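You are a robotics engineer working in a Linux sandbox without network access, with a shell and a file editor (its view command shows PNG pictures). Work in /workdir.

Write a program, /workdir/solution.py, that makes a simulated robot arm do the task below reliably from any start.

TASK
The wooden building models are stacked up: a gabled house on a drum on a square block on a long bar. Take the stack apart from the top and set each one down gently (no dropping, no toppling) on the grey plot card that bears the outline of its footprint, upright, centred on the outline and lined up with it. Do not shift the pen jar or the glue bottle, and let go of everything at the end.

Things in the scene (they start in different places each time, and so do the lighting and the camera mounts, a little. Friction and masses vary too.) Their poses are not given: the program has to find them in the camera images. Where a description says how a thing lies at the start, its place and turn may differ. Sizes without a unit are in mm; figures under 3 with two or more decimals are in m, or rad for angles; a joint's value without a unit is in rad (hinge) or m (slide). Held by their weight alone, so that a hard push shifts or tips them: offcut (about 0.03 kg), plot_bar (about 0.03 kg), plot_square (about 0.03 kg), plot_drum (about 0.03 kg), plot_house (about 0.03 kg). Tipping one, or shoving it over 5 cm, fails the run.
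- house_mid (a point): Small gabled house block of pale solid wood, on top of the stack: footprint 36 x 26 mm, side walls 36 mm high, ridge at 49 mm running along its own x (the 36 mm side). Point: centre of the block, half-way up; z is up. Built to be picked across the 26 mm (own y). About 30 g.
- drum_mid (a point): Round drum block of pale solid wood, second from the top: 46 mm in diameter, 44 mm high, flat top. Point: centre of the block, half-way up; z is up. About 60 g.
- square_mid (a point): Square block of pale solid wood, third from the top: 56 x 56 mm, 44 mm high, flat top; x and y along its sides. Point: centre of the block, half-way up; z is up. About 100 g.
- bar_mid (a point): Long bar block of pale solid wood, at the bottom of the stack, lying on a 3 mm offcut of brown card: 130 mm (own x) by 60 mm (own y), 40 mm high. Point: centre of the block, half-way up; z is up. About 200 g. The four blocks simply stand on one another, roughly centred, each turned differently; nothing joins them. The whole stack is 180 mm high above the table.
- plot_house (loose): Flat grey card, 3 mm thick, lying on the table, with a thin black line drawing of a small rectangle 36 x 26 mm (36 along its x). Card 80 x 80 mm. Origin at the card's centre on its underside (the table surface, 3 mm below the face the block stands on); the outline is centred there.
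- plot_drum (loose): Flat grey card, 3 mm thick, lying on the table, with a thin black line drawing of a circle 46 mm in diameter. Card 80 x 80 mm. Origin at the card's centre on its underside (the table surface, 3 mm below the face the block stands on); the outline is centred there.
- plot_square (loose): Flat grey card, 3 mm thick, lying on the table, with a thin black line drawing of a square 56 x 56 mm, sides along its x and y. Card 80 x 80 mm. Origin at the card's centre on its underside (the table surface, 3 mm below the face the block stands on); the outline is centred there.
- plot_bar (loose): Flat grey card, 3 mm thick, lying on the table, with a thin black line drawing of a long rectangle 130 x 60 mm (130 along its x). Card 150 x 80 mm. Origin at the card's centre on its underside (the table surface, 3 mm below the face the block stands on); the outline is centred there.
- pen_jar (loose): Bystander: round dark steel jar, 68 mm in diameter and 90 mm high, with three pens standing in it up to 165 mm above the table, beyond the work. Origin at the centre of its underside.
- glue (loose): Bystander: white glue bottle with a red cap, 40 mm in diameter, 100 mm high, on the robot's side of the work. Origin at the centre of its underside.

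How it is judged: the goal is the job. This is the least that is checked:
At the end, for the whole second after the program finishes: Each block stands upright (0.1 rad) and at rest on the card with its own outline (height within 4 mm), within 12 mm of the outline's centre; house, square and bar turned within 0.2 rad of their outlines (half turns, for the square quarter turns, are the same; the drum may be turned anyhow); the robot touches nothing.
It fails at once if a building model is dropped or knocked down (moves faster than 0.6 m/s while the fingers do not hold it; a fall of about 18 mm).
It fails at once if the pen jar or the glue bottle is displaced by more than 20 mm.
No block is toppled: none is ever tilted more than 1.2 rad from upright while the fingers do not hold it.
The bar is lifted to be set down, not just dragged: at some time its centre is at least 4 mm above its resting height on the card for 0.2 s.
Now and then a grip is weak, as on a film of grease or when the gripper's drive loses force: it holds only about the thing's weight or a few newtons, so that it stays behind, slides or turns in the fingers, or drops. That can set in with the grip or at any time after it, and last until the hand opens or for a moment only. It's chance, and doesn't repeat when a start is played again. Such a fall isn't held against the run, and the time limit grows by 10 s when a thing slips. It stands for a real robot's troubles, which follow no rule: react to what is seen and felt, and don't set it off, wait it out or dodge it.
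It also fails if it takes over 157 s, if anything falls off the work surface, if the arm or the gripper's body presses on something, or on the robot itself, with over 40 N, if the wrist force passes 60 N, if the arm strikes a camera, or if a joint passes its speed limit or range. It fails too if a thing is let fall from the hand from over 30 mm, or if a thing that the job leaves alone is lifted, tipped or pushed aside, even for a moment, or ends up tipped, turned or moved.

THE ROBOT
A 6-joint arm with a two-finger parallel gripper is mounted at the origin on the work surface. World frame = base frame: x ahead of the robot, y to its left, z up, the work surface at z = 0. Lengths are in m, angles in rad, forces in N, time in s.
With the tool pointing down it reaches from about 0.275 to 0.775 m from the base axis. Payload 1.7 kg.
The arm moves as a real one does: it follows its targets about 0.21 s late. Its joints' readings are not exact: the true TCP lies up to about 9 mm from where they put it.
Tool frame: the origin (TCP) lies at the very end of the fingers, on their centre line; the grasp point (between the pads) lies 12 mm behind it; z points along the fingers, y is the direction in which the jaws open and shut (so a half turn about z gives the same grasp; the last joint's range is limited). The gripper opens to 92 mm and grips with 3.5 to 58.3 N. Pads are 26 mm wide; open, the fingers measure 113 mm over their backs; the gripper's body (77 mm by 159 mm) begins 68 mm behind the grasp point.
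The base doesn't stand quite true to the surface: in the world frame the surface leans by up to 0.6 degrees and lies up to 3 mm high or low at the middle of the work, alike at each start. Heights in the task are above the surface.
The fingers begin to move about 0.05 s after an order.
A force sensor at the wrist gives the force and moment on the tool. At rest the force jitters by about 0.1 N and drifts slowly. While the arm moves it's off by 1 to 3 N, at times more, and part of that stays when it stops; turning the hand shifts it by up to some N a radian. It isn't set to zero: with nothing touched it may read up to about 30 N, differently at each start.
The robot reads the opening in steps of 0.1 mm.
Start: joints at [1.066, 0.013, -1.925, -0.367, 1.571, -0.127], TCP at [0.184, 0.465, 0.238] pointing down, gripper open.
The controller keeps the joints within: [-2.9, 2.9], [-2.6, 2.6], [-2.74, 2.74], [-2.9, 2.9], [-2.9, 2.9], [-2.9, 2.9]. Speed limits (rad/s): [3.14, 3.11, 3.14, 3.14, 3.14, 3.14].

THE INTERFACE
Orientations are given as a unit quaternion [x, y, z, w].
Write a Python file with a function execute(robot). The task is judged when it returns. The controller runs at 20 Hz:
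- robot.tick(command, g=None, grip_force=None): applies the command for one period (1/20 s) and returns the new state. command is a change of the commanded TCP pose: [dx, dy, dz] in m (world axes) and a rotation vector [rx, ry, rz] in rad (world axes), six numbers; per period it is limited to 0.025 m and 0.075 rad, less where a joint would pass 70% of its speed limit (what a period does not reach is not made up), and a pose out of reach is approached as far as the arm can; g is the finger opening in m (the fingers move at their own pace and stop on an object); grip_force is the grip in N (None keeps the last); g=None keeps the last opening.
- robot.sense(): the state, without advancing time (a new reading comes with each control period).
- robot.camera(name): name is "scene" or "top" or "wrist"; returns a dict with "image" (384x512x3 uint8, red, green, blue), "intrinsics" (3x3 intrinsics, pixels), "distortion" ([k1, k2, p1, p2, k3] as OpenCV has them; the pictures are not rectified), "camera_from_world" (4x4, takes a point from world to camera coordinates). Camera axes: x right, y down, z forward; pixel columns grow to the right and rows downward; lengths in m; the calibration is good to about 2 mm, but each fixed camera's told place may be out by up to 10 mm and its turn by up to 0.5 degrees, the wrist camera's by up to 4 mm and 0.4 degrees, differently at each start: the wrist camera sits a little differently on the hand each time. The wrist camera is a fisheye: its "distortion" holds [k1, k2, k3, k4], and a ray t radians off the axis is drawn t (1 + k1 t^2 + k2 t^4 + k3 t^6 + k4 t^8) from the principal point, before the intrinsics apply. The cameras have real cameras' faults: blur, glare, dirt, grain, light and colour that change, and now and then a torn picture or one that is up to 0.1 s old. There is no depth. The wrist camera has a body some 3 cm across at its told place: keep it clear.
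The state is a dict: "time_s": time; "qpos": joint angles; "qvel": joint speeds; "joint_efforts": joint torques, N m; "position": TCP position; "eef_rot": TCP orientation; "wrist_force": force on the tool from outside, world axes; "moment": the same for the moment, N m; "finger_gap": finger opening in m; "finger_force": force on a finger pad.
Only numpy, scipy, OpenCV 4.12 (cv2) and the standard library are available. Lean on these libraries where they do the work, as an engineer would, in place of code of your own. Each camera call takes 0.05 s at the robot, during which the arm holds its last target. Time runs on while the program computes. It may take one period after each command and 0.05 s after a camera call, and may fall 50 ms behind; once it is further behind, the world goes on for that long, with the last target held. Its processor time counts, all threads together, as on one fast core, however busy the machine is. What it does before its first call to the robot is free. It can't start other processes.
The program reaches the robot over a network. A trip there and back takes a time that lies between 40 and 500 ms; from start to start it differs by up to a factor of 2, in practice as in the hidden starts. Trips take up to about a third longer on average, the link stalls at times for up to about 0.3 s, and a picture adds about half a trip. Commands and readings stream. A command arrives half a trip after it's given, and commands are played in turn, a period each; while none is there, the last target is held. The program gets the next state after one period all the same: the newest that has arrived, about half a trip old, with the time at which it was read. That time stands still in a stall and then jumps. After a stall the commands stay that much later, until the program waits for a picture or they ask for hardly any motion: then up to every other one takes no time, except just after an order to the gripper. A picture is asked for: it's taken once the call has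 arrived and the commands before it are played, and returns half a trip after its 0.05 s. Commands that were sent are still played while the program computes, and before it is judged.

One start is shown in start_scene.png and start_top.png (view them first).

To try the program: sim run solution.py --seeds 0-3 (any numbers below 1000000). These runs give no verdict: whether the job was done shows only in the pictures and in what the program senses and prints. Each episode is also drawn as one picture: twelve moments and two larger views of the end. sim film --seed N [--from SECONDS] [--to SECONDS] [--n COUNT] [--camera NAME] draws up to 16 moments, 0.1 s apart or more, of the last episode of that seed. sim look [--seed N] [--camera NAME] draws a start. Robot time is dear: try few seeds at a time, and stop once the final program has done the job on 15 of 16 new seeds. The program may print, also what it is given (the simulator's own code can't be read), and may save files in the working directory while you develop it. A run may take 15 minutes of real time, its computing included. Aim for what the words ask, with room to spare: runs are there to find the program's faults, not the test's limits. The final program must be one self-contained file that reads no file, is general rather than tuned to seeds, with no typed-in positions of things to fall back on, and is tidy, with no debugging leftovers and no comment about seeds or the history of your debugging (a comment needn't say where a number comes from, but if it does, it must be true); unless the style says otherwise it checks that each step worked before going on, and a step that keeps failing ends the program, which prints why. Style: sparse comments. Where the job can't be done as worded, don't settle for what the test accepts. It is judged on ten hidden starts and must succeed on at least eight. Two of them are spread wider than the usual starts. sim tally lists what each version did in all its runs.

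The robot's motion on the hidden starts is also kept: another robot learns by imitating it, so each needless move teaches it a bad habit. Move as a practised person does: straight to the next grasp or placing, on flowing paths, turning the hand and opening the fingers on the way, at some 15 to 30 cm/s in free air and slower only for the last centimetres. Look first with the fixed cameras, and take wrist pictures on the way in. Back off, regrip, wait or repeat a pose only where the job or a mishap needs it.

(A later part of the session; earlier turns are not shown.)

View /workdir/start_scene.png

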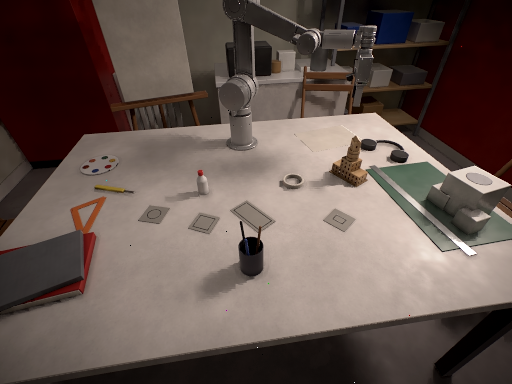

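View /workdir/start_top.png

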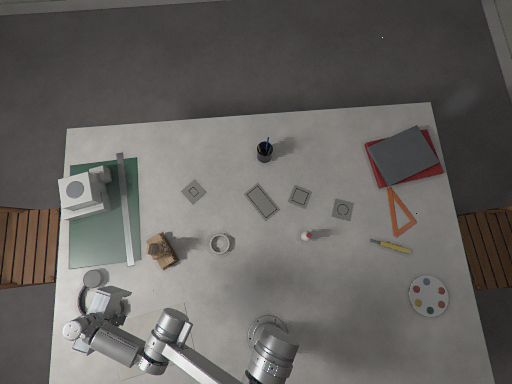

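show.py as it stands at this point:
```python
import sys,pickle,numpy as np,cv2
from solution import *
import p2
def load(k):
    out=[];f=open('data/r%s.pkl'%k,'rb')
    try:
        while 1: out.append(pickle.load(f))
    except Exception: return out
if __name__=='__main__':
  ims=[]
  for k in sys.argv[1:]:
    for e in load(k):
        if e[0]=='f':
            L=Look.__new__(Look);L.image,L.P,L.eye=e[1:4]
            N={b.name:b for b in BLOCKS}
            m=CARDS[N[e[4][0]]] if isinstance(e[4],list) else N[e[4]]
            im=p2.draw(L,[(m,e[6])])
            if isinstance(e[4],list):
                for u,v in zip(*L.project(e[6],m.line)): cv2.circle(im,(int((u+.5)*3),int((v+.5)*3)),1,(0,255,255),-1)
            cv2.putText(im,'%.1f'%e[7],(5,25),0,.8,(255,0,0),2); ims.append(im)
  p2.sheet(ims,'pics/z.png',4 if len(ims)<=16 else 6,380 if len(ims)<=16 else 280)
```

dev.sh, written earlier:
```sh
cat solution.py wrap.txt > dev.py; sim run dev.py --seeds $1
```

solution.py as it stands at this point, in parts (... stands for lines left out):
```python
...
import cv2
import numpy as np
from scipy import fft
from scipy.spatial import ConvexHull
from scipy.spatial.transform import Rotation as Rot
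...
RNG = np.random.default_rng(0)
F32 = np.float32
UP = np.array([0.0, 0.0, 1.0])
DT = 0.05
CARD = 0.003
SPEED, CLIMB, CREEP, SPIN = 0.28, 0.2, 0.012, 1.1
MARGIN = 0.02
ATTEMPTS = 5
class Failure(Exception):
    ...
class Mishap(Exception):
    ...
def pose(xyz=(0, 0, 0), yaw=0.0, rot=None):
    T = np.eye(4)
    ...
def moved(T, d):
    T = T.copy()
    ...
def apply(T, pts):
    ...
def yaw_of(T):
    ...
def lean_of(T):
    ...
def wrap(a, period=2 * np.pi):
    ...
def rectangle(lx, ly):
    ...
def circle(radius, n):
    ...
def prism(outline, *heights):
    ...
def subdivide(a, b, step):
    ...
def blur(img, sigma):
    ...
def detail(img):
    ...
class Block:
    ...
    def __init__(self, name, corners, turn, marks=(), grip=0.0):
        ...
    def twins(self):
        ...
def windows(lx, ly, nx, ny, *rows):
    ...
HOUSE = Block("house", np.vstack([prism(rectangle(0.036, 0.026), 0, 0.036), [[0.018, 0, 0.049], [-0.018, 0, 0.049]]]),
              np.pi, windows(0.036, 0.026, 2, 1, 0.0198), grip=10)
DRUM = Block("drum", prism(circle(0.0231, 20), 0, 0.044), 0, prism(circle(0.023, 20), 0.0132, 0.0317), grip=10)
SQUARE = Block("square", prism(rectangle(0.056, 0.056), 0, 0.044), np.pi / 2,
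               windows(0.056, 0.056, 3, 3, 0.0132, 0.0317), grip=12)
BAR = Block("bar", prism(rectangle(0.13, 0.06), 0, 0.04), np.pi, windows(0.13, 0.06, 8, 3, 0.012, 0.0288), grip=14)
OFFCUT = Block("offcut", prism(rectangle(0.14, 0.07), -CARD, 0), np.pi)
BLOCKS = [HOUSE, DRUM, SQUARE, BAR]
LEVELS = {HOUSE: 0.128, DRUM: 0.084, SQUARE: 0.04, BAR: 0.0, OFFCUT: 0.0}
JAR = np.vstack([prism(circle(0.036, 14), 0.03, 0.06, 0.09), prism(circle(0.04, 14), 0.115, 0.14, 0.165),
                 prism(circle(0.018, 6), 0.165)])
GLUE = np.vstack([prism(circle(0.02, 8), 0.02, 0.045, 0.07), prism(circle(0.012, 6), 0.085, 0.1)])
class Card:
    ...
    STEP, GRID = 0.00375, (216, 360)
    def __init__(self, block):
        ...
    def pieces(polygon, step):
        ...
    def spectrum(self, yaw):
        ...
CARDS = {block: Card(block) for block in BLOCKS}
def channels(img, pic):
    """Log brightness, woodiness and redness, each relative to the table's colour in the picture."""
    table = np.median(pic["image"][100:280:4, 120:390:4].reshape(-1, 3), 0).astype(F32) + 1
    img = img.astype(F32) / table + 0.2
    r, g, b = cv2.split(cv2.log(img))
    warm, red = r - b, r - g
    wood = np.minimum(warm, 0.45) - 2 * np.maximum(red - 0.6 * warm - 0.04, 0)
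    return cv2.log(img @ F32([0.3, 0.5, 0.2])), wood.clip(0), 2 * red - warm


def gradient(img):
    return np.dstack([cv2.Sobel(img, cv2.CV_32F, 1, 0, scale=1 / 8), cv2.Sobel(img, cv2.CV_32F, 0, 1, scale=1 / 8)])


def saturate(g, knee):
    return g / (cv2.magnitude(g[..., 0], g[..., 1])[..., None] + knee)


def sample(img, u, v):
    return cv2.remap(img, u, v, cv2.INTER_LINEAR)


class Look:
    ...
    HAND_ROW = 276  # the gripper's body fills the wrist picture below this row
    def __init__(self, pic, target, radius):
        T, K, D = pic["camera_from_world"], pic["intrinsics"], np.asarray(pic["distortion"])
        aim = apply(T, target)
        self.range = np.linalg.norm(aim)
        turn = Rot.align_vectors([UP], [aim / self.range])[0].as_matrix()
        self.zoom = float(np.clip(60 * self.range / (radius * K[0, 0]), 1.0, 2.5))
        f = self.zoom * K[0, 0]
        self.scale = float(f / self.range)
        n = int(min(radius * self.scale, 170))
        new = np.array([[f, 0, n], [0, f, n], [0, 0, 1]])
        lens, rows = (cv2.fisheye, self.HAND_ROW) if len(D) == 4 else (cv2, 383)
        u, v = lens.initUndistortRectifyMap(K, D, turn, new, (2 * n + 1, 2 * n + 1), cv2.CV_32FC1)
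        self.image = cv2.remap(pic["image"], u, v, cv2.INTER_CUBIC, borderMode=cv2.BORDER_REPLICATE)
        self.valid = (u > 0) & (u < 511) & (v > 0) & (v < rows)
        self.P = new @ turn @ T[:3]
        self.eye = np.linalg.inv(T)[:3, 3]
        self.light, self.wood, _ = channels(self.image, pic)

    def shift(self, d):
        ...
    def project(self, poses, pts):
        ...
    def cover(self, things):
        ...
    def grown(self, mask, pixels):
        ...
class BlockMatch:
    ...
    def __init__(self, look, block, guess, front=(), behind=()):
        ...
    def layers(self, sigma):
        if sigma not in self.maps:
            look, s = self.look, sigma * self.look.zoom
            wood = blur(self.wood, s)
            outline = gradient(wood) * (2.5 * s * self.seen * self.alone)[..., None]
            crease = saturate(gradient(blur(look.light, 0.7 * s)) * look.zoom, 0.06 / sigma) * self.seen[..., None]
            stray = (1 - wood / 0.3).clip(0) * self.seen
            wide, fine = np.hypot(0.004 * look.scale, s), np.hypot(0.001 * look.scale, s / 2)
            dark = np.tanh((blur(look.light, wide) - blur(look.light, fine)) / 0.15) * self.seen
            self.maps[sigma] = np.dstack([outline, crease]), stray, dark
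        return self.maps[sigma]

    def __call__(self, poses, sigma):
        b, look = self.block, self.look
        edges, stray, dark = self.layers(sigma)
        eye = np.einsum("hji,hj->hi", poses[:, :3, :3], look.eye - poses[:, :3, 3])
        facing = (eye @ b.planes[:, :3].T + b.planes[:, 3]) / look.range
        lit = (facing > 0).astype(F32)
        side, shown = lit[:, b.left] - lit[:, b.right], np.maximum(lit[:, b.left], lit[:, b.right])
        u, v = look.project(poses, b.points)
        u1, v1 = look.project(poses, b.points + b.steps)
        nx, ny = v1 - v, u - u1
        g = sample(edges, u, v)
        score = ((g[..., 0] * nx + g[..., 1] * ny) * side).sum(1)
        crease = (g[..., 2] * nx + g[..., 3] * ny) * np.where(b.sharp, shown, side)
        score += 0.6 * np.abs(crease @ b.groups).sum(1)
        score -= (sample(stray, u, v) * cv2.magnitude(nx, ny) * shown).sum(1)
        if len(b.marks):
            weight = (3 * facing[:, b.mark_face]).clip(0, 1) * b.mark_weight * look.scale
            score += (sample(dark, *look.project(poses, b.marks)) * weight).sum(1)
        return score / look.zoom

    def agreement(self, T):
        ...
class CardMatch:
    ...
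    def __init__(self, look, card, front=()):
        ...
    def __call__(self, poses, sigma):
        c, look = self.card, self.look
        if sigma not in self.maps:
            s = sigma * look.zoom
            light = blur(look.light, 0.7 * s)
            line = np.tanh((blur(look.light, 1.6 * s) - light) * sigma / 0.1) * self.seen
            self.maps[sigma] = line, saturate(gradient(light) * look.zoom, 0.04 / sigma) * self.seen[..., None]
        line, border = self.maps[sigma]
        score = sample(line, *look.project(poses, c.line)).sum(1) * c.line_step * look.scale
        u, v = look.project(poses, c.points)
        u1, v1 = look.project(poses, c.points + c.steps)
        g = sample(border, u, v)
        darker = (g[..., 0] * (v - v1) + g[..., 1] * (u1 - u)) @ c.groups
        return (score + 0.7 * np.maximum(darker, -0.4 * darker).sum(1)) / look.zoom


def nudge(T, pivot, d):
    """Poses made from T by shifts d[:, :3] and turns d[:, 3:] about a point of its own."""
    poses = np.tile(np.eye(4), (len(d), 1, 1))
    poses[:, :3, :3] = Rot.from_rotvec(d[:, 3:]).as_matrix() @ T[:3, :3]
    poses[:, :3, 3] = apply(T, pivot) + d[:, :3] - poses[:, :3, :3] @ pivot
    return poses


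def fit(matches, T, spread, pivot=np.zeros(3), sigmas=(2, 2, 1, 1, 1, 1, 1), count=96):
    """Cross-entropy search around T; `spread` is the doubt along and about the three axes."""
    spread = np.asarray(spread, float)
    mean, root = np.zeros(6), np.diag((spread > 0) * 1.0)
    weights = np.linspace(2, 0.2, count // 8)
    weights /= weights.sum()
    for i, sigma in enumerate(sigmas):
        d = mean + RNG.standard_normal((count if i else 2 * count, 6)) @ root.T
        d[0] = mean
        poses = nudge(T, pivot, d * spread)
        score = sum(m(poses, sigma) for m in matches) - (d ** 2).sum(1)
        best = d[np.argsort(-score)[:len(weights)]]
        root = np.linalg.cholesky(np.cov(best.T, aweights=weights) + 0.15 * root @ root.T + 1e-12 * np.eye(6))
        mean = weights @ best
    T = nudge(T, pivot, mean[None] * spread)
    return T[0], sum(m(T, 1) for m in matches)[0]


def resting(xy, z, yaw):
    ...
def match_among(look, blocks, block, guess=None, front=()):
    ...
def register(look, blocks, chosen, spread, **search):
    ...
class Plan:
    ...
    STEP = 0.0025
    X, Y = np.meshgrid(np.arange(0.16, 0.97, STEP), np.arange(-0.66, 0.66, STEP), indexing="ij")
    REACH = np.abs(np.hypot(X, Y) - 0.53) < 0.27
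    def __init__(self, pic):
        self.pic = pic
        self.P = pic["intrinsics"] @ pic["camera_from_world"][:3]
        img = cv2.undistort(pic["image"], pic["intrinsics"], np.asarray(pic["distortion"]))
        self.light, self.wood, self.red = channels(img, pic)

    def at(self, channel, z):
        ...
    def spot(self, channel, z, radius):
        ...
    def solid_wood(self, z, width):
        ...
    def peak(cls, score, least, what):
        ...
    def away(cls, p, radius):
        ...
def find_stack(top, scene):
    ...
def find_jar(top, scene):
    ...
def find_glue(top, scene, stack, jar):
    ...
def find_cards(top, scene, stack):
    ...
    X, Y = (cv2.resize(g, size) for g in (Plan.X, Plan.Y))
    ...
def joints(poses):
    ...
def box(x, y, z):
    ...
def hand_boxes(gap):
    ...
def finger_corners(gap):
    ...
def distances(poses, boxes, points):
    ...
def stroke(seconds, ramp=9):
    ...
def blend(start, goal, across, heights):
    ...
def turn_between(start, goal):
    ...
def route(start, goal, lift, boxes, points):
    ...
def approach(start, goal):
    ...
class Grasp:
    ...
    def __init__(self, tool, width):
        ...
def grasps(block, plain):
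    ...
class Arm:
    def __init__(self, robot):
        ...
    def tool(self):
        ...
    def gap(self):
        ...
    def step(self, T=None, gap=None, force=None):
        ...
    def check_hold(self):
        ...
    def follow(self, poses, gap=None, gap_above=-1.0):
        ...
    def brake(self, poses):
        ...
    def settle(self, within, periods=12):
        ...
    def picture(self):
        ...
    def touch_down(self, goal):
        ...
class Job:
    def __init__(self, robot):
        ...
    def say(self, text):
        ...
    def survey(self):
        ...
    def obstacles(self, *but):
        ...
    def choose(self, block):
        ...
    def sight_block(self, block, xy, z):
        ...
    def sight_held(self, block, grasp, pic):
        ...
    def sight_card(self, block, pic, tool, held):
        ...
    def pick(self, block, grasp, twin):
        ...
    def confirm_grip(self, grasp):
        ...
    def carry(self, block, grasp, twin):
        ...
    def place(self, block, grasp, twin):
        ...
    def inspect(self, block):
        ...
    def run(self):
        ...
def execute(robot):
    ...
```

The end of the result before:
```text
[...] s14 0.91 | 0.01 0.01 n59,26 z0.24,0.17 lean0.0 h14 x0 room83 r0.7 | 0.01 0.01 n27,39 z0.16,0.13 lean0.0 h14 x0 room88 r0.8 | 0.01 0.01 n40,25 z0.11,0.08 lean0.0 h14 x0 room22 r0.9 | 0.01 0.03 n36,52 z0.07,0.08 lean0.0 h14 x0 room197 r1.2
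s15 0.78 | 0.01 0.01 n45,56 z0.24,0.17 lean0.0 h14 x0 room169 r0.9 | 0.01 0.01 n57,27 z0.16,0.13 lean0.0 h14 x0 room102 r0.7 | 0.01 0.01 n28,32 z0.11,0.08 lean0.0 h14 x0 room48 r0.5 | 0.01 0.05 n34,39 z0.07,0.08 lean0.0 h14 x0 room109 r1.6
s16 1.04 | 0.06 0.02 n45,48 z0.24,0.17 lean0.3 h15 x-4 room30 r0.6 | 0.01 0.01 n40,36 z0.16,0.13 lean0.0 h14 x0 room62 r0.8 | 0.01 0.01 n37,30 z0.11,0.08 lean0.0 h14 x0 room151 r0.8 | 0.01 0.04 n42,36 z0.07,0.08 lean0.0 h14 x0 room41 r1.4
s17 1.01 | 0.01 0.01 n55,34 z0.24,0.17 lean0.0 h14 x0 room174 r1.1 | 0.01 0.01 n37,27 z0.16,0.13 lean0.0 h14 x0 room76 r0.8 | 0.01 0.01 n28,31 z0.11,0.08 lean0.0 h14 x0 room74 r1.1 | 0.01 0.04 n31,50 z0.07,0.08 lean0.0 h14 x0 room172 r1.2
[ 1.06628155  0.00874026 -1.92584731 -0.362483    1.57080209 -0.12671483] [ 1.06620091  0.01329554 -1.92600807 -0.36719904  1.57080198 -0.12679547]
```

```bash
cd /workdir; sh dev.sh 16
```

```text
seed 16: ran (31.66 s, 0.16 s of it while the program computed)
  peaks (forces smoothed over 0.04 s; joint_speed as a share of its limit): {'wrist_N': 18.6, 'joint_speed': 0.45}
  printed:
    key 03029981
      3.0 s  sight house [0.0024 0.0134 0.008 ] [-0.0005 -0.002  -0.0015] -0.06 score 68 agree 0.93
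      4.3 s  gap 0.0261 force 9.9
      7.4 s  held [-0.0013  0.0007  0.0051] score 58 agree 0.79
      7.4 s  card [ 0.0018 -0.003  -0.0017] 0.007 score 166
      9.1 s  touch -0.0036
      9.5 s  sight house [0. 0. 0.] [ 0.     -0.0023 -0.0017] 0.09 score 72 agree 0.79
      9.5 s  house stands 2.3 mm and 0.09 rad off its outline
     11.7 s  sight drum [0. 0. 0.] [-0.0011 -0.0117  0.0006] 0.00 score 35 agree 0.93
     12.9 s  gap 0.0457 force 10.0
     14.8 s  held [-0.0034  0.0001  0.0079] score 75 agree 0.88
     14.8 s  card [-0.002  -0.0021 -0.0061] 0.006 score 167
     16.3 s  touch -0.0016
     16.5 s  sight drum [0. 0. 0.] [ 0.0008 -0.0004 -0.0032] 0.00 score 156 agree 0.92
     16.5 s  drum stands 0.9 mm and 0.00 rad off its outline
     18.5 s  sight square [0. 0. 0.] [-0.0008 -0.0104 -0.0012] -0.02 score 53 agree 0.95
     19.8 s  gap 0.0563 force 11.9
     21.4 s  held [-0.0034  0.0005  0.0056] score 150 agree 0.91
     21.4 s  card [-0.0039 -0.0075 -0.0019] -0.004 score 76
     22.8 s  touch -0.0027
     23.0 s  sight square [0. 0. 0.] [ 0.0012 -0.0002 -0.0036] 0.05 score 195 agree 0.93
     23.0 s  square stands 1.2 mm and 0.05 rad off its outline
     25.2 s  sight bar [0. 0. 0.] [ 0.0019 -0.008   0.0004] 0.02 score 135 agree 0.96
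     26.4 s  gap 0.0599 force 14.0
     28.3 s  held [-0.0071 -0.0011 -0.0015] score 43 agree 0.89
     28.3 s  card [-0.0035 -0.0103 -0.0028] -0.010 score 101
     29.1 s  touch 0.0076
     29.3 s  sight bar [0. 0. 0.] [ 0.002  -0.0002 -0.0014] 0.00 score 141 agree 0.95
     29.3 s  bar stands 2.0 mm and 0.00 rad off its outline
seed 16 drawn, picture: /workdir/pics/film_24_16.png
1 run
```

```bash
cd /workdir; python3 show.py 03029981; cat > lg.py <<'E'
import sys
from show import *
np.set_printoptions(precision=1,suppress=True,linewidth=200)
L=load(sys.argv[1]); p=None
for e in L:
    if e[0]=='p' and p is None: p=e[3]['position'].copy()
    if e[0]=='t':
        p=p+e[1][:3]; s=e[3]
        if float(sys.argv[2])<s['time_s']<float(sys.argv[3]): print('%.2f'%s['time_s'],p*1e3,s['position']*1e3,s['wrist_force'],(s['moment']*100),'%.1f %.1f'%(s['finger_gap']*1e3,s['finger_force']),e[2])
E
python3 lg.py 03029981 2.6 4.8;python3 lg.py 03029981 7 10; python3 lg.py 03029981 28.2 29.6
```

View /workdir/pics/z.png

View /workdir/pics/film_24_16.png

```text
2.64 [494.3  57.3 215.2] [452.  111.9 220.8] [ 2.4 -0.5  3.5] [ -0.  -18.   10.5] 56.0 0.0 None
2.68 [496.5  54.4 215. ] [458.7 103.  220.2] [ 3.2 -0.9  3.4] [  1.7 -20.1   8.8] 56.0 0.0 None
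2.74 [497.6  53.  215. ] [467.5  91.3 219.4] [ 2.5 -1.   3.2] [ -0.3 -20.7  11.1] 56.0 0.0 None
2.79 [497.9  52.5 215. ] [474.3  82.2 218.7] [ 3.6 -0.4  2.1] [  0.2 -22.3  11.7] 56.0 0.0 None
3.04 [498.   53.  214.6] [493.8  57.3 216.1] [ 2.8 -0.9  3.2] [  1.4 -20.9  11.7] 56.0 0.0 None
3.09 [498.2  54.6 213.5] [495.1  55.8 215.9] [ 3.  -0.8  3.8] [  2.8 -22.6  10.2] 56.0 0.0 None
3.14 [498.6  56.9 211.3] [495.9  54.9 215.8] [ 3.1 -0.8  3.6] [  3.1 -21.1   9.9] 56.0 0.0 None
3.19 [499.   59.6 207.8] [496.5  54.5 215.7] [ 2.6 -1.1  3.7] [  0.2 -18.8  10.2] 56.0 0.0 None
3.23 [499.4  62.  203. ] [497.   54.6 215.4] [ 2.4 -1.1  3.5] [  3.5 -19.   11.8] 56.0 0.0 None
3.28 [499.6  63.5 197.1] [497.6  54.6 214.7] [ 2.7 -0.9  3.5] [  1.4 -19.9  11. ] 56.0 0.0 None
3.34 [499.7  64.  190.5] [498.5  54.8 213.1] [ 2.6 -1.4  3.7] [ -0.6 -20.9   9.2] 56.0 0.0 None
3.39 [499.7  64.  183.5] [499.2  56.1 210.4] [ 2.6 -1.5  4.4] [  1.5 -19.7  10.7] 56.0 0.0 None
3.44 [499.7  64.  176.5] [500.2  57.8 207.2] [ 3.1 -0.9  4.1] [  2.5 -18.5   8.1] 56.0 0.0 None
3.49 [499.7  64.  169.9] [501.4  59.6 203.3] [ 2.8 -1.5  4.1] [  3.6 -20.6  11.1] 56.0 0.0 None
3.53 [499.7  64.  164. ] [501.9  60.9 198.9] [ 3.1 -1.1  3.9] [  2.2 -21.4   9.8] 56.0 0.0 None
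3.59 [499.7  64.  159.2] [501.6  62.  191.4] [ 3.  -0.9  3.9] [  2.1 -18.9  10.1] 56.0 0.0 None
3.64 [499.7  64.  155.7] [501.2  62.5 184.5] [ 2.4 -1.3  3.5] [  4.1 -20.1  10. ] 56.0 0.0 None
3.68 [499.7  64.  153.5] [501.   62.8 179. ] [ 2.  -1.6  3.2] [  3.9 -20.2  11. ] 56.0 0.0 None
3.74 [499.7  64.  152.4] [500.7  63.  171.9] [ 3.2 -0.8  3.2] [  4.7 -20.7  10.1] 56.0 0.0 None
3.79 [499.7  64.  152. ] [500.5  63.1 166.6] [ 2.8 -1.3  3.4] [  2.9 -19.   11.6] 56.0 0.0 None
3.84 [499.7  64.  152. ] [500.3  63.2 162.2] [ 3.6 -1.   3.4] [  1.7 -20.3  10.3] 56.0 0.0 None
3.88 [499.7  64.  152. ] [500.2  63.3 159.3] [ 2.9 -0.9  3.8] [  4.1 -22.2  11.4] 56.0 0.0 None
3.94 [499.7  64.  152. ] [500.   63.5 156.5] [ 2.9 -1.   3.3] [  2.7 -20.4  10.5] 56.0 0.0 None
3.99 [499.7  64.  152. ] [500.   63.7 155.2] [ 2.8 -1.   3.2] [  3.6 -20.3  11.1] 56.0 0.0 0.0
4.04 [499.7  64.  152. ] [500.1  63.9 154.5] [ 2.7 -0.7  3.3] [  5.4 -21.1  11.2] 56.0 0.0 None
4.09 [499.7  64.  152. ] [500.2  64.  154.1] [ 3.  -0.7  3.1] [  4.3 -21.3  10.8] 51.7 0.0 None
4.14 [499.7  64.  152. ] [500.3  64.1 153.9] [ 2.9 -0.9  3.3] [  2.2 -20.3  12. ] 41.4 0.0 None
4.19 [499.7  64.  152. ] [500.3  64.1 153.7] [ 3.1 -1.1  3.4] [  3.  -21.2  11.3] 29.1 0.0 None
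4.24 [499.7  64.  152. ] [500.3  64.2 153.6] [ 2.6 -1.   5.1] [-7.1 -6.3  9. ] 26.1 9.9 None
4.28 [499.7  64.  152. ] [500.4  64.2 153.6] [ 2.5 -1.1  5.7] [-15.   -1.1   6.7] 26.1 9.9 None
4.34 [499.7  64.  152.6] [500.5  64.2 153.6] [ 2.2 -1.   6.6] [-19.2   3.9   7. ] 26.1 9.9 None
4.39 [499.7  64.  154.5] [500.5  64.2 153.6] [ 1.8 -1.2  7.6] [-24.6  15.1   6.7] 26.1 9.9 None
4.44 [499.7  64.  158.2] [500.5  64.3 153.6] [ 1.9 -1.3  7.6] [-28.1  11.    5.9] 26.1 9.9 None
4.48 [499.7  64.  163.2] [500.5  64.3 153.6] [ 1.9 -1.2  7.6] [-26.   11.5   6.2] 26.1 9.9 None
4.54 [499.5  63.6 168.8] [500.5  64.3 153.6] [ 2.9 -1.2  8.8] [-30.6  -1.    8.8] 26.1 9.9 None
4.59 [499.   62.4 173.8] [500.1  64.2 153.6] [ 4.3 -1.3  7.7] [-21.9 -37.2  15.3] 26.1 9.9 None
4.63 [497.9  59.9 177.5] [499.   64.1 153.8] [ 3.  -1.3  3.4] [  4.1 -25.   10.6] 26.1 9.9 None
4.69 [496.1  55.9 179.4] [497.2  64.  155.3] [ 2.7 -1.3  1.9] [  8.4 -21.    8.8] 26.1 9.9 None
4.73 [493.6  50.3 180. ] [496.9  64.  158.5] [ 2.5 -1.1  2.4] [  6.6 -21.4  10.6] 26.1 9.9 None
4.79 [490.5  43.2 180. ] [497.2  64.1 164.7] [ 3.2 -0.1  3.4] [  8.8 -22.2  10.6] 26.1 9.9 None
7.04 [ 359.4 -252.1   77.1] [ 361.3 -252.1  135.3] [2.7 0.3 2.1] [-12.2 -13.7   0.8] 26.1 9.9 None
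7.08 [ 359.4 -252.1   73.2] [ 361.3 -252.2  127.4] [2.8 0.3 2.4] [-13.6 -15.    0.5] 26.1 9.9 None
7.14 [ 359.4 -252.1   71.1] [ 361.2 -252.2  116.2] [2.5 0.5 2.6] [-12.7 -13.6   1.2] 26.1 9.9 None
7.19 [ 359.4 -252.1   70.5] [ 361.  -252.2  106.8] [ 2.  -0.   2.4] [-13.8 -14.    2. ] 26.1 9.9 None
7.44 [ 359.3 -252.5   70.5] [ 359.8 -251.2   76.5] [ 2.6 -0.3  2.3] [-13.7 -15.2   1. ] 26.1 9.9 None
7.49 [ 358.9 -254.    70.5] [ 359.9 -251.4   74.8] [ 2.3 -0.2  2.9] [-13.1 -13.7   0.4] 26.1 9.9 None
7.54 [ 358.4 -256.7   70.5] [ 360.  -251.7   73.8] [ 2.2 -0.5  2.8] [-13.9 -13.7   2.3] 26.1 9.9 None
7.58 [ 357.5 -260.6   70.1] [ 360.1 -252.    73.4] [ 2.3 -0.4  3.1] [-14.8 -15.3  -0.5] 26.1 9.9 None
7.63 [ 356.5 -265.5   68.9] [ 360.  -252.6   73. ] [ 2.7 -0.2  3.4] [-13.  -14.8   1.8] 26.1 9.9 None
7.69 [ 355.4 -270.4   66.5] [ 359.4 -253.6   72.2] [ 3.  -0.2  2.8] [-15.1 -15.1   0.3] 26.1 9.9 None
7.74 [ 354.6 -274.3   62.8] [ 358.2 -255.    71.2] [ 3.  -0.1  2.7] [-11.3 -12.1  -0.1] 26.1 9.9 None
7.78 [ 354.  -277.    57.7] [ 357.5 -256.6   70.5] [ 2.9 -0.2  2.6] [-10.5 -13.2   0.4] 26.1 9.9 None
7.83 [ 353.7 -278.4   51.9] [ 356.7 -260.8   69.4] [ 2.1 -0.2  2.8] [-13.4 -13.9  -0.1] 26.1 9.9 None
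7.89 [ 353.6 -278.9   46. ] [ 356.4 -265.8   67.7] [ 2.7 -0.2  3.4] [-10.9 -15.    0.8] 26.1 9.9 None
7.94 [ 353.6 -278.9   40.8] [ 356.  -269.7   65.2] [ 2.7 -0.5  3. ] [-16.3 -13.5  -1.1] 26.1 9.9 None
7.94 [ 353.6 -278.9   36.8] [ 356.  -269.7   65.2] [ 2.7 -0.5  3. ] [-16.3 -13.5  -1.1] 26.1 9.9 None
7.94 [ 353.6 -278.9   33.9] [ 356.  -269.7   65.2] [ 2.7 -0.5  3. ] [-16.3 -13.5  -1.1] 26.1 9.9 None
7.94 [ 353.6 -278.9   32.1] [ 356.  -269.7   65.2] [ 2.7 -0.5  3. ] [-16.3 -13.5  -1.1] 26.1 9.9 None
8.12 [ 353.6 -278.9   31.2] [ 354.7 -277.3   49.8] [ 2.6 -0.4  2.5] [-17.1 -16.3  -0. ] 26.1 9.9 None
8.19 [ 353.6 -278.9   30.6] [ 354.4 -278.    45.6] [ 2.9 -0.8  3.1] [-15.9 -14.1   3.2] 26.1 9.9 None
8.23 [ 353.6 -278.9   30. ] [ 354.2 -278.3   43.9] [ 2.6 -0.5  3.3] [-14.7 -14.6  -0. ] 26.1 9.9 None
8.29 [ 353.6 -278.9   29.4] [ 354.4 -278.7   41.9] [ 2.4 -0.3  3.4] [-11.1 -11.8   0. ] 26.1 9.9 None
8.34 [ 353.6 -278.9   28.8] [ 354.5 -279.    39.9] [ 2.  -0.5  3.4] [-13.5 -14.1   1.7] 26.1 9.9 None
8.39 [ 353.6 -278.9   28.2] [ 354.3 -278.9   37.7] [ 2.4 -0.8  3.5] [-14.3 -14.2   0.4] 26.1 9.9 None
8.44 [ 353.6 -278.9   27.6] [ 354.1 -278.8   35.6] [ 2.2 -0.3  2.9] [-13.1 -14.8   0.5] 26.1 9.9 None
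8.48 [ 353.6 -278.9   27. ] [ 353.9 -278.6   34.1] [ 2.3 -0.2  2.6] [-12.7 -15.1   1.2] 26.1 9.9 None
8.54 [ 353.6 -278.9   26.4] [ 353.8 -278.6   32.6] [ 2.5 -0.4  3.1] [-13.7 -14.4   0.4] 26.1 9.9 None
8.58 [ 353.6 -278.9   25.8] [ 353.8 -278.6   31.8] [ 2.3 -0.1  2.9] [-12.5 -15.   -0.1] 26.1 9.9 None
8.64 [ 353.6 -278.9   25.2] [ 353.8 -278.7   30.9] [ 2.5 -0.2  3.1] [-15.6 -12.7  -0.7] 26.1 9.9 None
8.69 [ 353.6 -278.9   24.6] [ 353.9 -278.8   30.3] [ 2.7 -0.4  2.9] [-16.  -14.1   1.3] 26.1 9.9 None
8.73 [ 353.6 -278.9   24. ] [ 353.9 -278.8   29.7] [ 2.6 -0.3  3. ] [-13.8 -14.9   3.3] 26.1 9.9 None
8.79 [ 353.6 -278.9   23.4] [ 353.9 -278.8   29. ] [ 2.7 -0.4  3. ] [-13.7 -14.2  -1.4] 26.1 9.9 None
8.82 [ 353.6 -278.9   22.8] [ 353.8 -278.8   28.5] [ 2.8 -0.4  3.2] [-13.1 -14.2   1. ] 26.1 9.9 None
8.82 [ 353.6 -278.9   22.2] [ 353.8 -278.8   28.5] [ 2.8 -0.4  3.2] [-13.1 -14.2   1. ] 26.1 9.9 None
8.82 [ 353.6 -278.9   21.6] [ 353.8 -278.8   28.5] [ 2.8 -0.4  3.2] [-13.1 -14.2   1. ] 26.1 9.9 None
8.82 [ 353.6 -278.9   21. ] [ 353.8 -278.8   28.5] [ 2.8 -0.4  3.2] [-13.1 -14.2   1. ] 26.1 9.9 None
9.04 [ 353.6 -278.9   20.4] [ 353.7 -278.7   25.7] [ 2.8 -0.1  3.1] [-13.4 -13.4   0.4] 26.1 9.9 None
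9.09 [ 353.6 -278.9   19.8] [ 353.7 -278.7   25.1] [2.9 0.2 3.9] [ -9.7 -13.8   0.1] 26.1 9.9 None
9.14 [ 353.6 -278.9   19.2] [ 354.  -279.    24.7] [2.1 0.6 9.4] [19.3 25.3 -2.9] 26.0 9.9 None
9.19 [ 353.6 -278.9   24.7] [ 354.3 -279.3   24.5] [ 0.5  1.5 15.8] [65.6 81.1 -2.3] 26.0 10.0 0.044
9.53 [ 353.6 -278.9   25.4] [ 353.8 -278.9   22.1] [ 2.5 -0.3  3.3] [-14.2 -12.5   0.5] 41.8 0.0 None
9.57 [ 353.6 -278.9   27.4] [ 353.2 -278.3   21.7] [ 2.5 -0.2  3.3] [-11.2 -12.    1.9] 43.2 0.0 None
9.62 [ 353.6 -278.9   31.3] [ 352.9 -277.9   21.8] [ 2.5 -0.2  3.2] [-11.6 -11.1   0.5] 43.8 0.0 None
9.68 [ 353.6 -278.9   37.3] [ 352.7 -277.8   22.4] [ 2.5 -0.4  3.1] [-13.  -12.8   1. ] 43.9 0.0 None
9.72 [ 353.6 -278.9   45.2] [ 352.5 -277.6   23.6] [ 2.2 -0.   3. ] [-13.8 -14.3   1. ] 44.0 0.0 None
9.77 [ 353.8 -278.4   54.5] [ 352.2 -277.3   25. ] [ 2.8 -0.5  3.1] [-12.6 -12.8   0.8] 44.0 0.0 None
9.82 [ 354.5 -276.8   64.5] [ 351.8 -276.8   27.8] [ 2.7 -0.7  2.7] [-13.2 -10.8   1.5] 44.0 0.0 None
9.87 [ 355.8 -273.6   74.4] [ 351.6 -276.7   32.1] [ 3.1 -0.3  2.5] [-13.7 -11.4   2.4] 44.0 0.0 None
9.93 [ 358.  -268.4   84.4] [ 351.9 -277.    39.2] [ 2.7 -0.4  3.5] [-13.9 -15.8   2.5] 44.0 0.0 None
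9.97 [ 361.1 -261.1   94.3] [ 352.2 -277.2   45.2] [2.6 0.4 2.8] [-15.  -14.8   1.7] 44.0 0.0 None
28.34 [417.1 362.4  70. ] [418.3 356.6  72.4] [ 2.9 -0.3  1.7] [-10.2 -10.    6.9] 59.9 14.0 None
28.40 [416.8 363.9  69.6] [417.8 358.3  71.2] [ 2.6 -0.5  1.1] [-12.8 -11.2   9.7] 59.9 14.0 None
28.45 [416.1 366.7  68.4] [417.7 359.4  71. ] [ 2.3 -0.4  1.5] [-12.2  -8.2   8.1] 59.9 14.0 None
28.49 [415.3 370.2  66. ] [417.7 360.3  71. ] [ 2.3 -0.8  1.6] [-12.2 -10.5   6.4] 59.9 14.0 None
28.55 [414.6 373.8  62.4] [417.6 361.6  71. ] [ 2.5 -1.1  1.8] [-16.7 -10.4   5.3] 59.9 14.0 None
28.60 [413.9 376.5  57.3] [417.4 363.3  70.8] [ 2.9 -1.1  1.5] [-15.9 -13.    8.5] 59.9 14.0 None
28.65 [413.6 378.   51.1] [417.1 365.6  69.9] [ 2.  -0.9  2. ] [-15.2  -9.8   7.4] 59.9 14.0 None
28.70 [413.5 378.5  44.5] [416.7 368.4  68.2] [ 2.4 -1.   2.2] [-14.9 -10.5   6.7] 59.9 14.0 None
28.75 [413.5 378.5  38.3] [416.2 371.3  65.4] [ 2.9 -0.6  2.5] [-11.9 -10.8   7.1] 59.9 14.0 None
28.80 [413.5 378.5  33.1] [415.7 373.8  61.4] [ 2.5 -0.2  2. ] [-10.6 -10.8   5.9] 59.9 14.0 None
28.85 [413.5 378.5  29.1] [415.1 375.6  56.3] [2.5 0.2 1.4] [-9.4 -9.   7.8] 59.9 14.0 None
28.90 [413.5 378.5  26.3] [414.5 376.8  50.4] [ 2.7 -0.5  1.1] [-9.1 -9.7  7.6] 59.9 14.0 None
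28.95 [413.5 378.5  24.6] [413.9 377.3  44.3] [ 3.5 -1.2  1.2] [-10.8 -10.4   9.2] 59.9 14.0 None
29.00 [413.5 378.5  23.6] [413.4 377.6  38.8] [ 2.8 -0.9  0.6] [-13.   -8.1   5.8] 59.9 14.0 None
29.05 [413.5 378.5  23. ] [413.1 377.7  34.1] [ 1.8 -0.7  0.7] [-13.1 -10.4   9.5] 59.9 14.0 None
29.10 [413.5 378.5  22.4] [413.  377.8  30.5] [ 2.6 -0.9  1.3] [-14.2 -10.5   7.6] 59.9 14.0 None
29.14 [413.5 378.5  21.8] [413.1 377.9  28.3] [ 1.2 -1.3  5.1] [-23.   -5.6   5.6] 59.9 13.9 None
29.19 [413.5 378.5  28.3] [414.4 378.9  28. ] [ 1.4 -1.   9.2] [-25.3  18.    7.4] 59.9 14.0 0.078
29.39 [413.5 378.5  28.7] [415.2 379.7  26.8] [ 2.2 -0.8  3.7] [-10.4  -9.4   7.1] 75.4 0.0 None
29.44 [413.5 378.5  29.8] [414.7 379.3  26.3] [ 2.3 -0.7  3.3] [-14.9  -8.    7.9] 77.1 0.0 None
29.48 [413.5 378.5  32. ] [414.5 379.1  26.3] [ 2.3 -0.7  3.5] [-12.2  -9.6   8.2] 77.6 0.0 None
29.54 [413.5 378.5  35.4] [414.3 378.9  27. ] [ 2.6 -0.7  3. ] [-14.5  -9.4   7.7] 77.9 0.0 None
29.59 [413.5 378.5  40.2] [414.1 378.8  27.8] [ 2.3 -0.9  3.3] [-13.1  -9.9   8.1] 78.0 0.0 None
```

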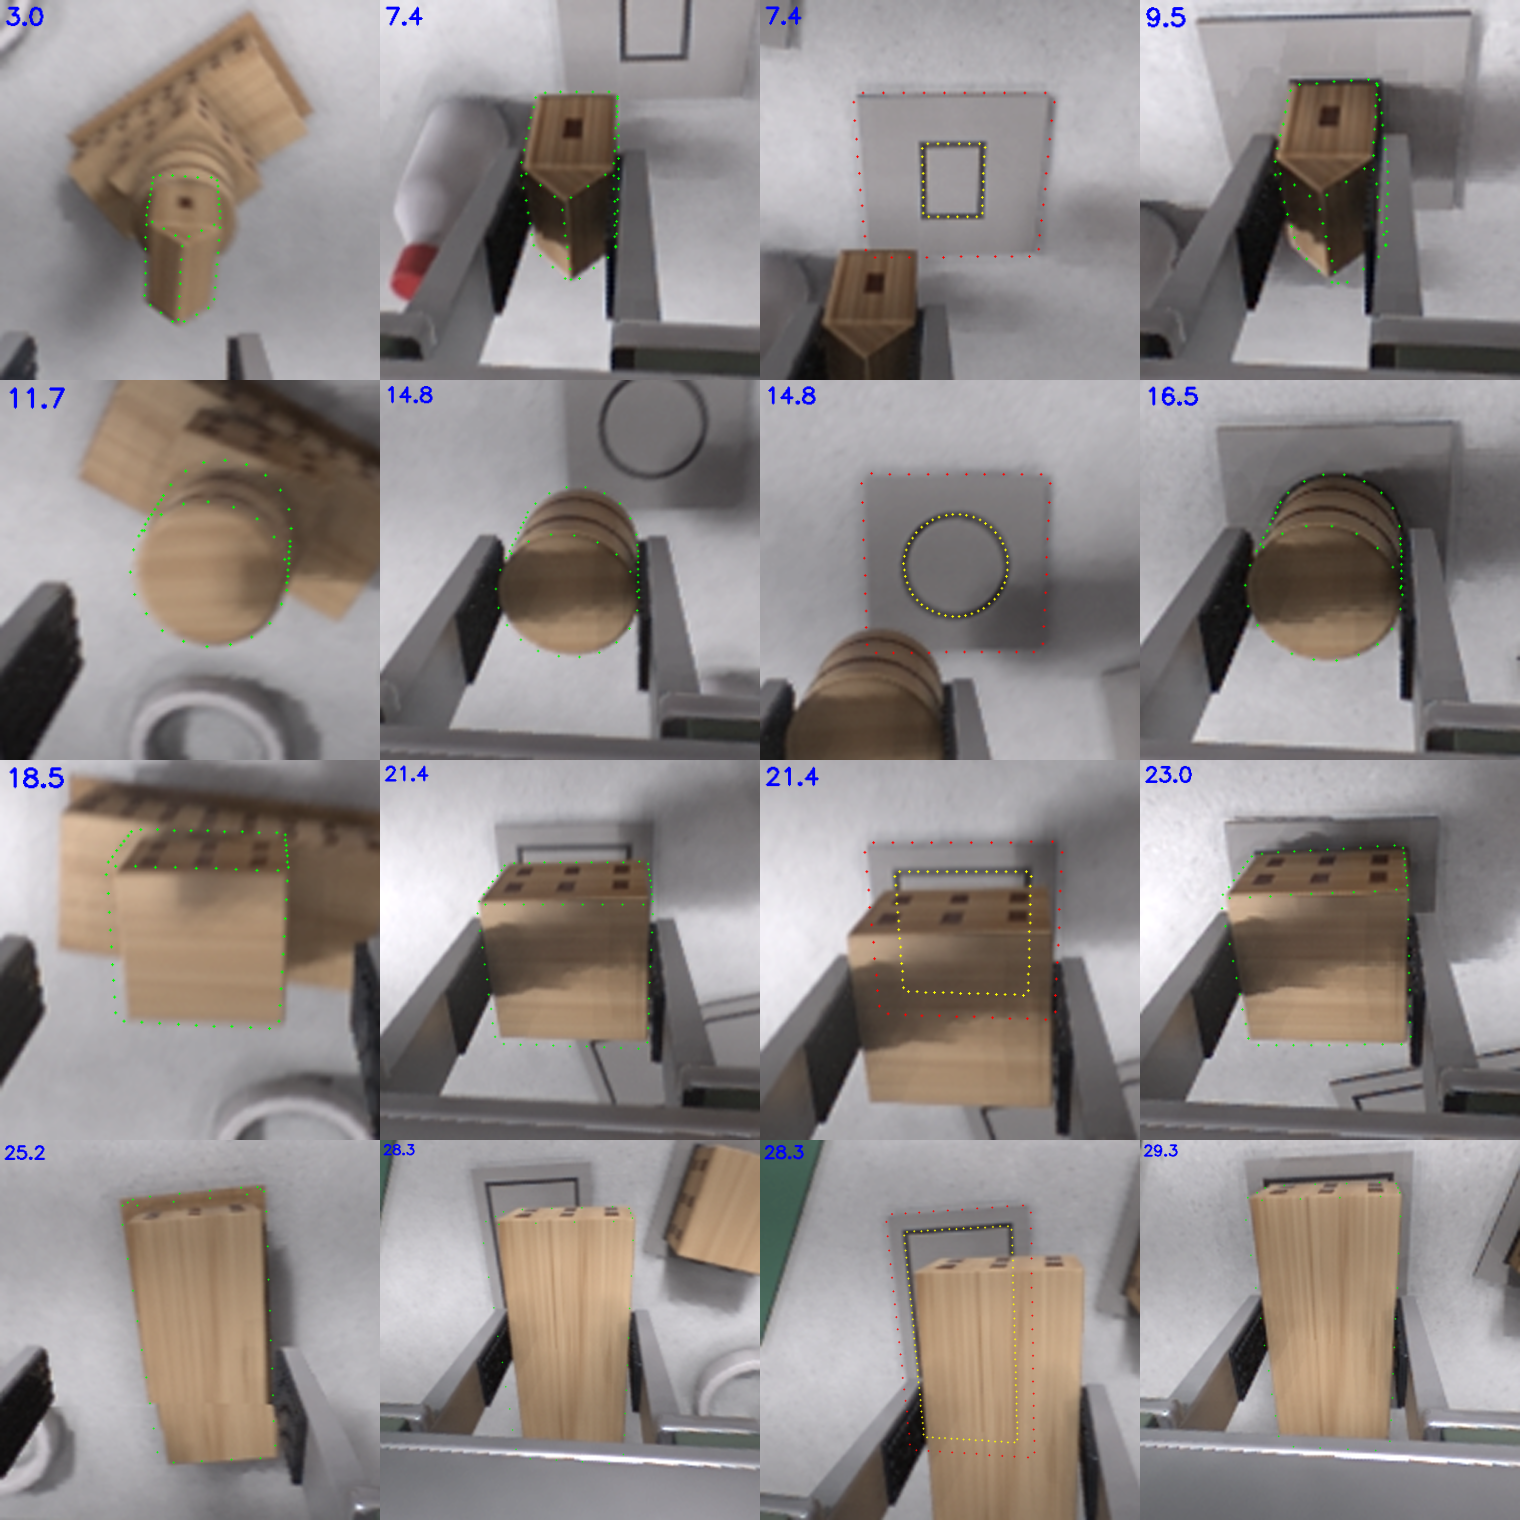

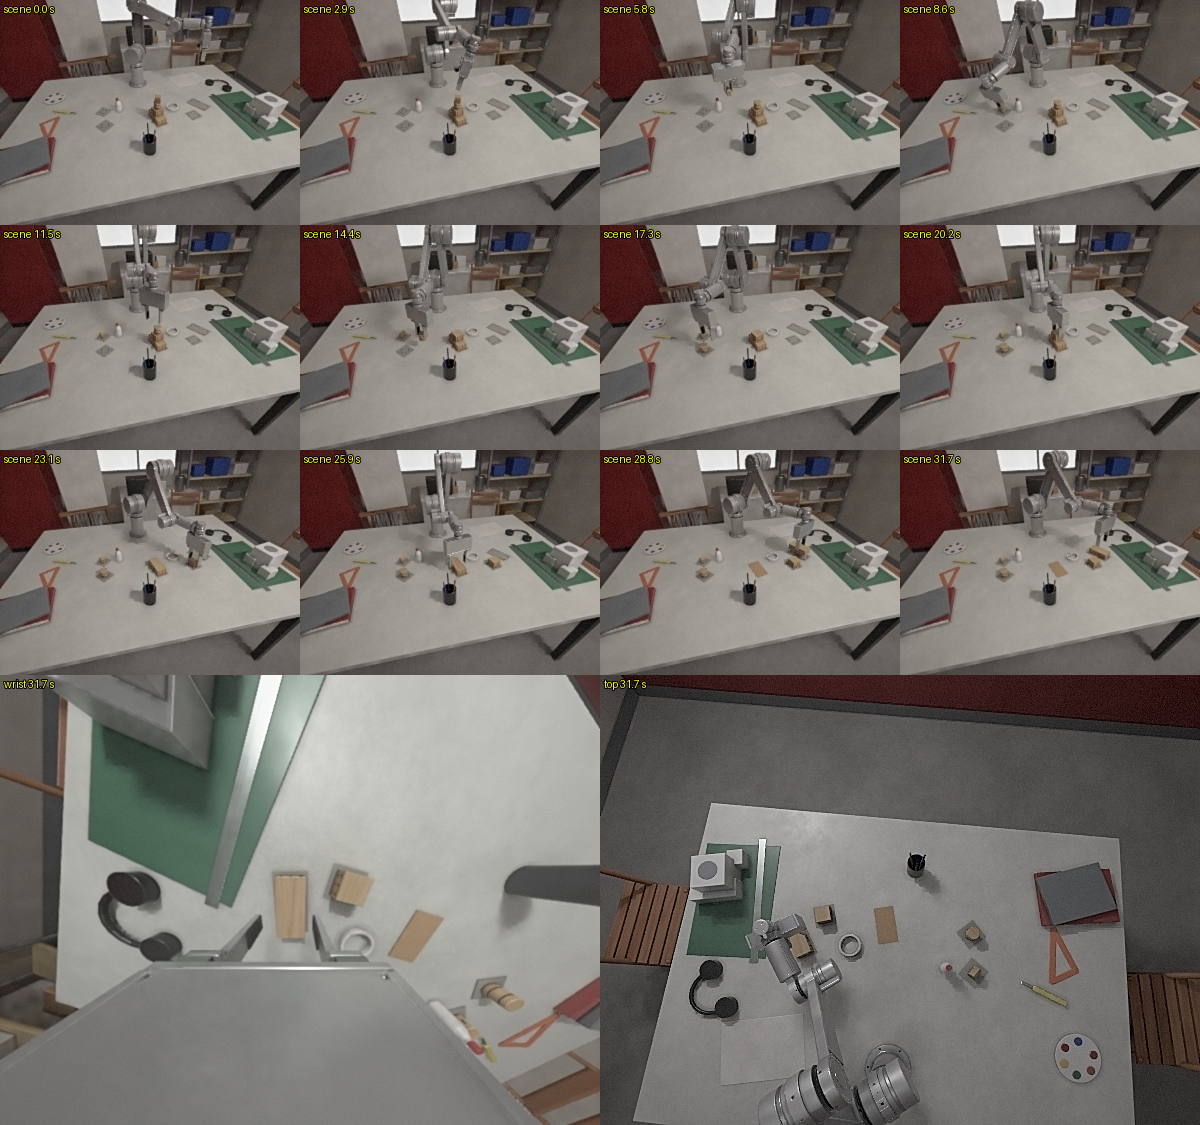

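```bash
cd /workdir; python3 - <<'E'
s=open('solution.py').read()
s=s.replace('''    """Log brightness, woodiness and redness, each relative to the table's colour in the picture."""''','''    """Log brightness, woodiness, redness and linear warmth, each relative to the table's colour."""''')
s=s.replace("wood.clip(0), 2 * red - warm","wood.clip(0), 2 * red - warm, img @ F32([1, 0, -1])")
s=s.replace("self.light, self.wood, _ = channels","self.light, self.wood, _, self.warmth = channels").replace("self.light, self.wood, self.red = channels","self.light, self.wood, self.red, _ = channels")
s=s.replace('''def saturate(g, knee):
    return g / (cv2.magnitude(g[..., 0], g[..., 1])[..., None] + knee)
''','''def edges(img, sigma, knee):
    """The gradient, scaled so that any edge with a step well above `knee` peaks at about one."""
    g = gradient(blur(img, sigma)) * F32(2.5 * sigma)
    n = 2 * round(1.2 * sigma) + 1
    peak = cv2.dilate(cv2.magnitude(g[..., 0], g[..., 1]), np.ones((n, n), np.uint8))
    return g / (cv2.blur(peak, (n, n))[..., None] + knee)
''')
s=s.replace('''            outline = gradient(wood) * (2.5 * s * self.seen * self.alone)[..., None]
            crease = saturate(gradient(blur(look.light, 0.7 * s)) * look.zoom, 0.06 / sigma) * self.seen[..., None]
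''','''            rim = (4 * wood * (1 - wood) + 0.3).clip(0, 1) * self.seen * self.alone
            outline = edges(look.warmth, s, 0.05) * rim[..., None]
            crease = edges(np.exp(look.light), 0.7 * s, 0.1) * self.seen[..., None]
''')
s=s.replace("edges, stray, dark = self.layers","slopes, stray, dark = self.layers").replace("g = sample(edges, u, v)","g = sample(slopes, u, v)")
s=s.replace("saturate(gradient(light) * look.zoom, 0.04 / sigma)","edges(look.light, 0.7 * s, 0.06)")
s=s.replace('''        root = np.linalg.cholesky(np.cov(best.T, aweights=weights) + 0.15 * root @ root.T + 1e-12 * np.eye(6))
''','''        scatter = (best - mean).T * weights @ (best - mean)
        root = np.linalg.cholesky(0.85 * scatter + 0.12 * root @ root.T + 1e-12 * np.eye(6))
''')
s=s.replace("sigmas=(2, 2, 1, 1, 1, 1, 1), count=96","sigmas=(3, 3, 2, 2, 1, 1, 1, 1, 1, 1, 1), count=96")
open('solution.py','w').write(s)
E
cat > t8.py <<'E'
import sys,time
from show import *
np.set_printoptions(precision=1,suppress=True,linewidth=200)
N={b.name:b for b in BLOCKS}
ims=[]
for k in sys.argv[1:]:
  pic=None;mount=None;n=0
  for e in load(k):
    if e[0]=='p' and e[1]=='wrist':
        pic=e[2];s=e[3]
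        if mount is None: mount=np.linalg.inv(pic['camera_from_world']@pose(s['position'],rot=Rot.from_quat(s['eef_rot'])))
    if e[0]=='f' and not isinstance(e[4],list) and np.linalg.norm(e[5][:3,3])<.1:
        b=N[e[4]];g=e[5]
        t=time.process_time()
        L=Look({**pic,'camera_from_world':np.linalg.inv(mount)},apply(g,b.centre),b.radius+.025); m=BlockMatch(L,b,g)
        R=[fit([m],g,[.004,.003,.004,0,0,0],b.centre)]; t=time.process_time()-t
        R+=[fit([m],g,[.004,.003,.004,0,0,0],b.centre) for _ in range(7)]
        D=np.array([(r[0]-g)[:3,3]*1e3 for r in R])
        R6=[fit([m],g,[.004,.003,.004,.0,.06,.0],b.centre) for _ in range(5)]
        print(b.name,'%.3f'%t,D.mean(0),D.std(0),np.array([r[1] for r in R]).round(),[round(float(Rot.from_matrix(r[0][:3,:3]@g[:3,:3].T).as_rotvec()[1]),3) for r in R6],int(R6[0][1]),m.agreement(R[0][0]).round(2))
        ims.append(p2.draw(L,[(b,R[0][0])]))
p2.sheet(ims,'pics/z.png',4)
E
python3 t8.py 03029981
```

View /workdir/pics/z.png

```text
house 0.023 [-5.  -0.6 13.3] [0. 0. 0.] [122. 122. 122. 122. 122. 122. 122. 122.] [0.014, 0.012, 0.015, 0.014, 0.012] 122 0.86
drum 0.049 [-6.4 -0.  13.9] [0. 0. 0.] [193. 193. 193. 193. 193. 193. 193. 193.] [-0.033, -0.033, -0.033, -0.034, -0.033] 201 0.93
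square 0.053 [-5.   0.  11.9] [0. 0. 0.] [306. 306. 306. 306. 306. 306. 306. 306.] [0.001, 0.001, 0.001, 0.001, 0.001] 306 0.95
bar 0.032 [-9.2 -0.  14.1] [0. 0. 0.] [247. 247. 247. 247. 246. 246. 247. 246.] [-0.017, -0.016, -0.135, -0.017, -0.016] 254 0.98
```

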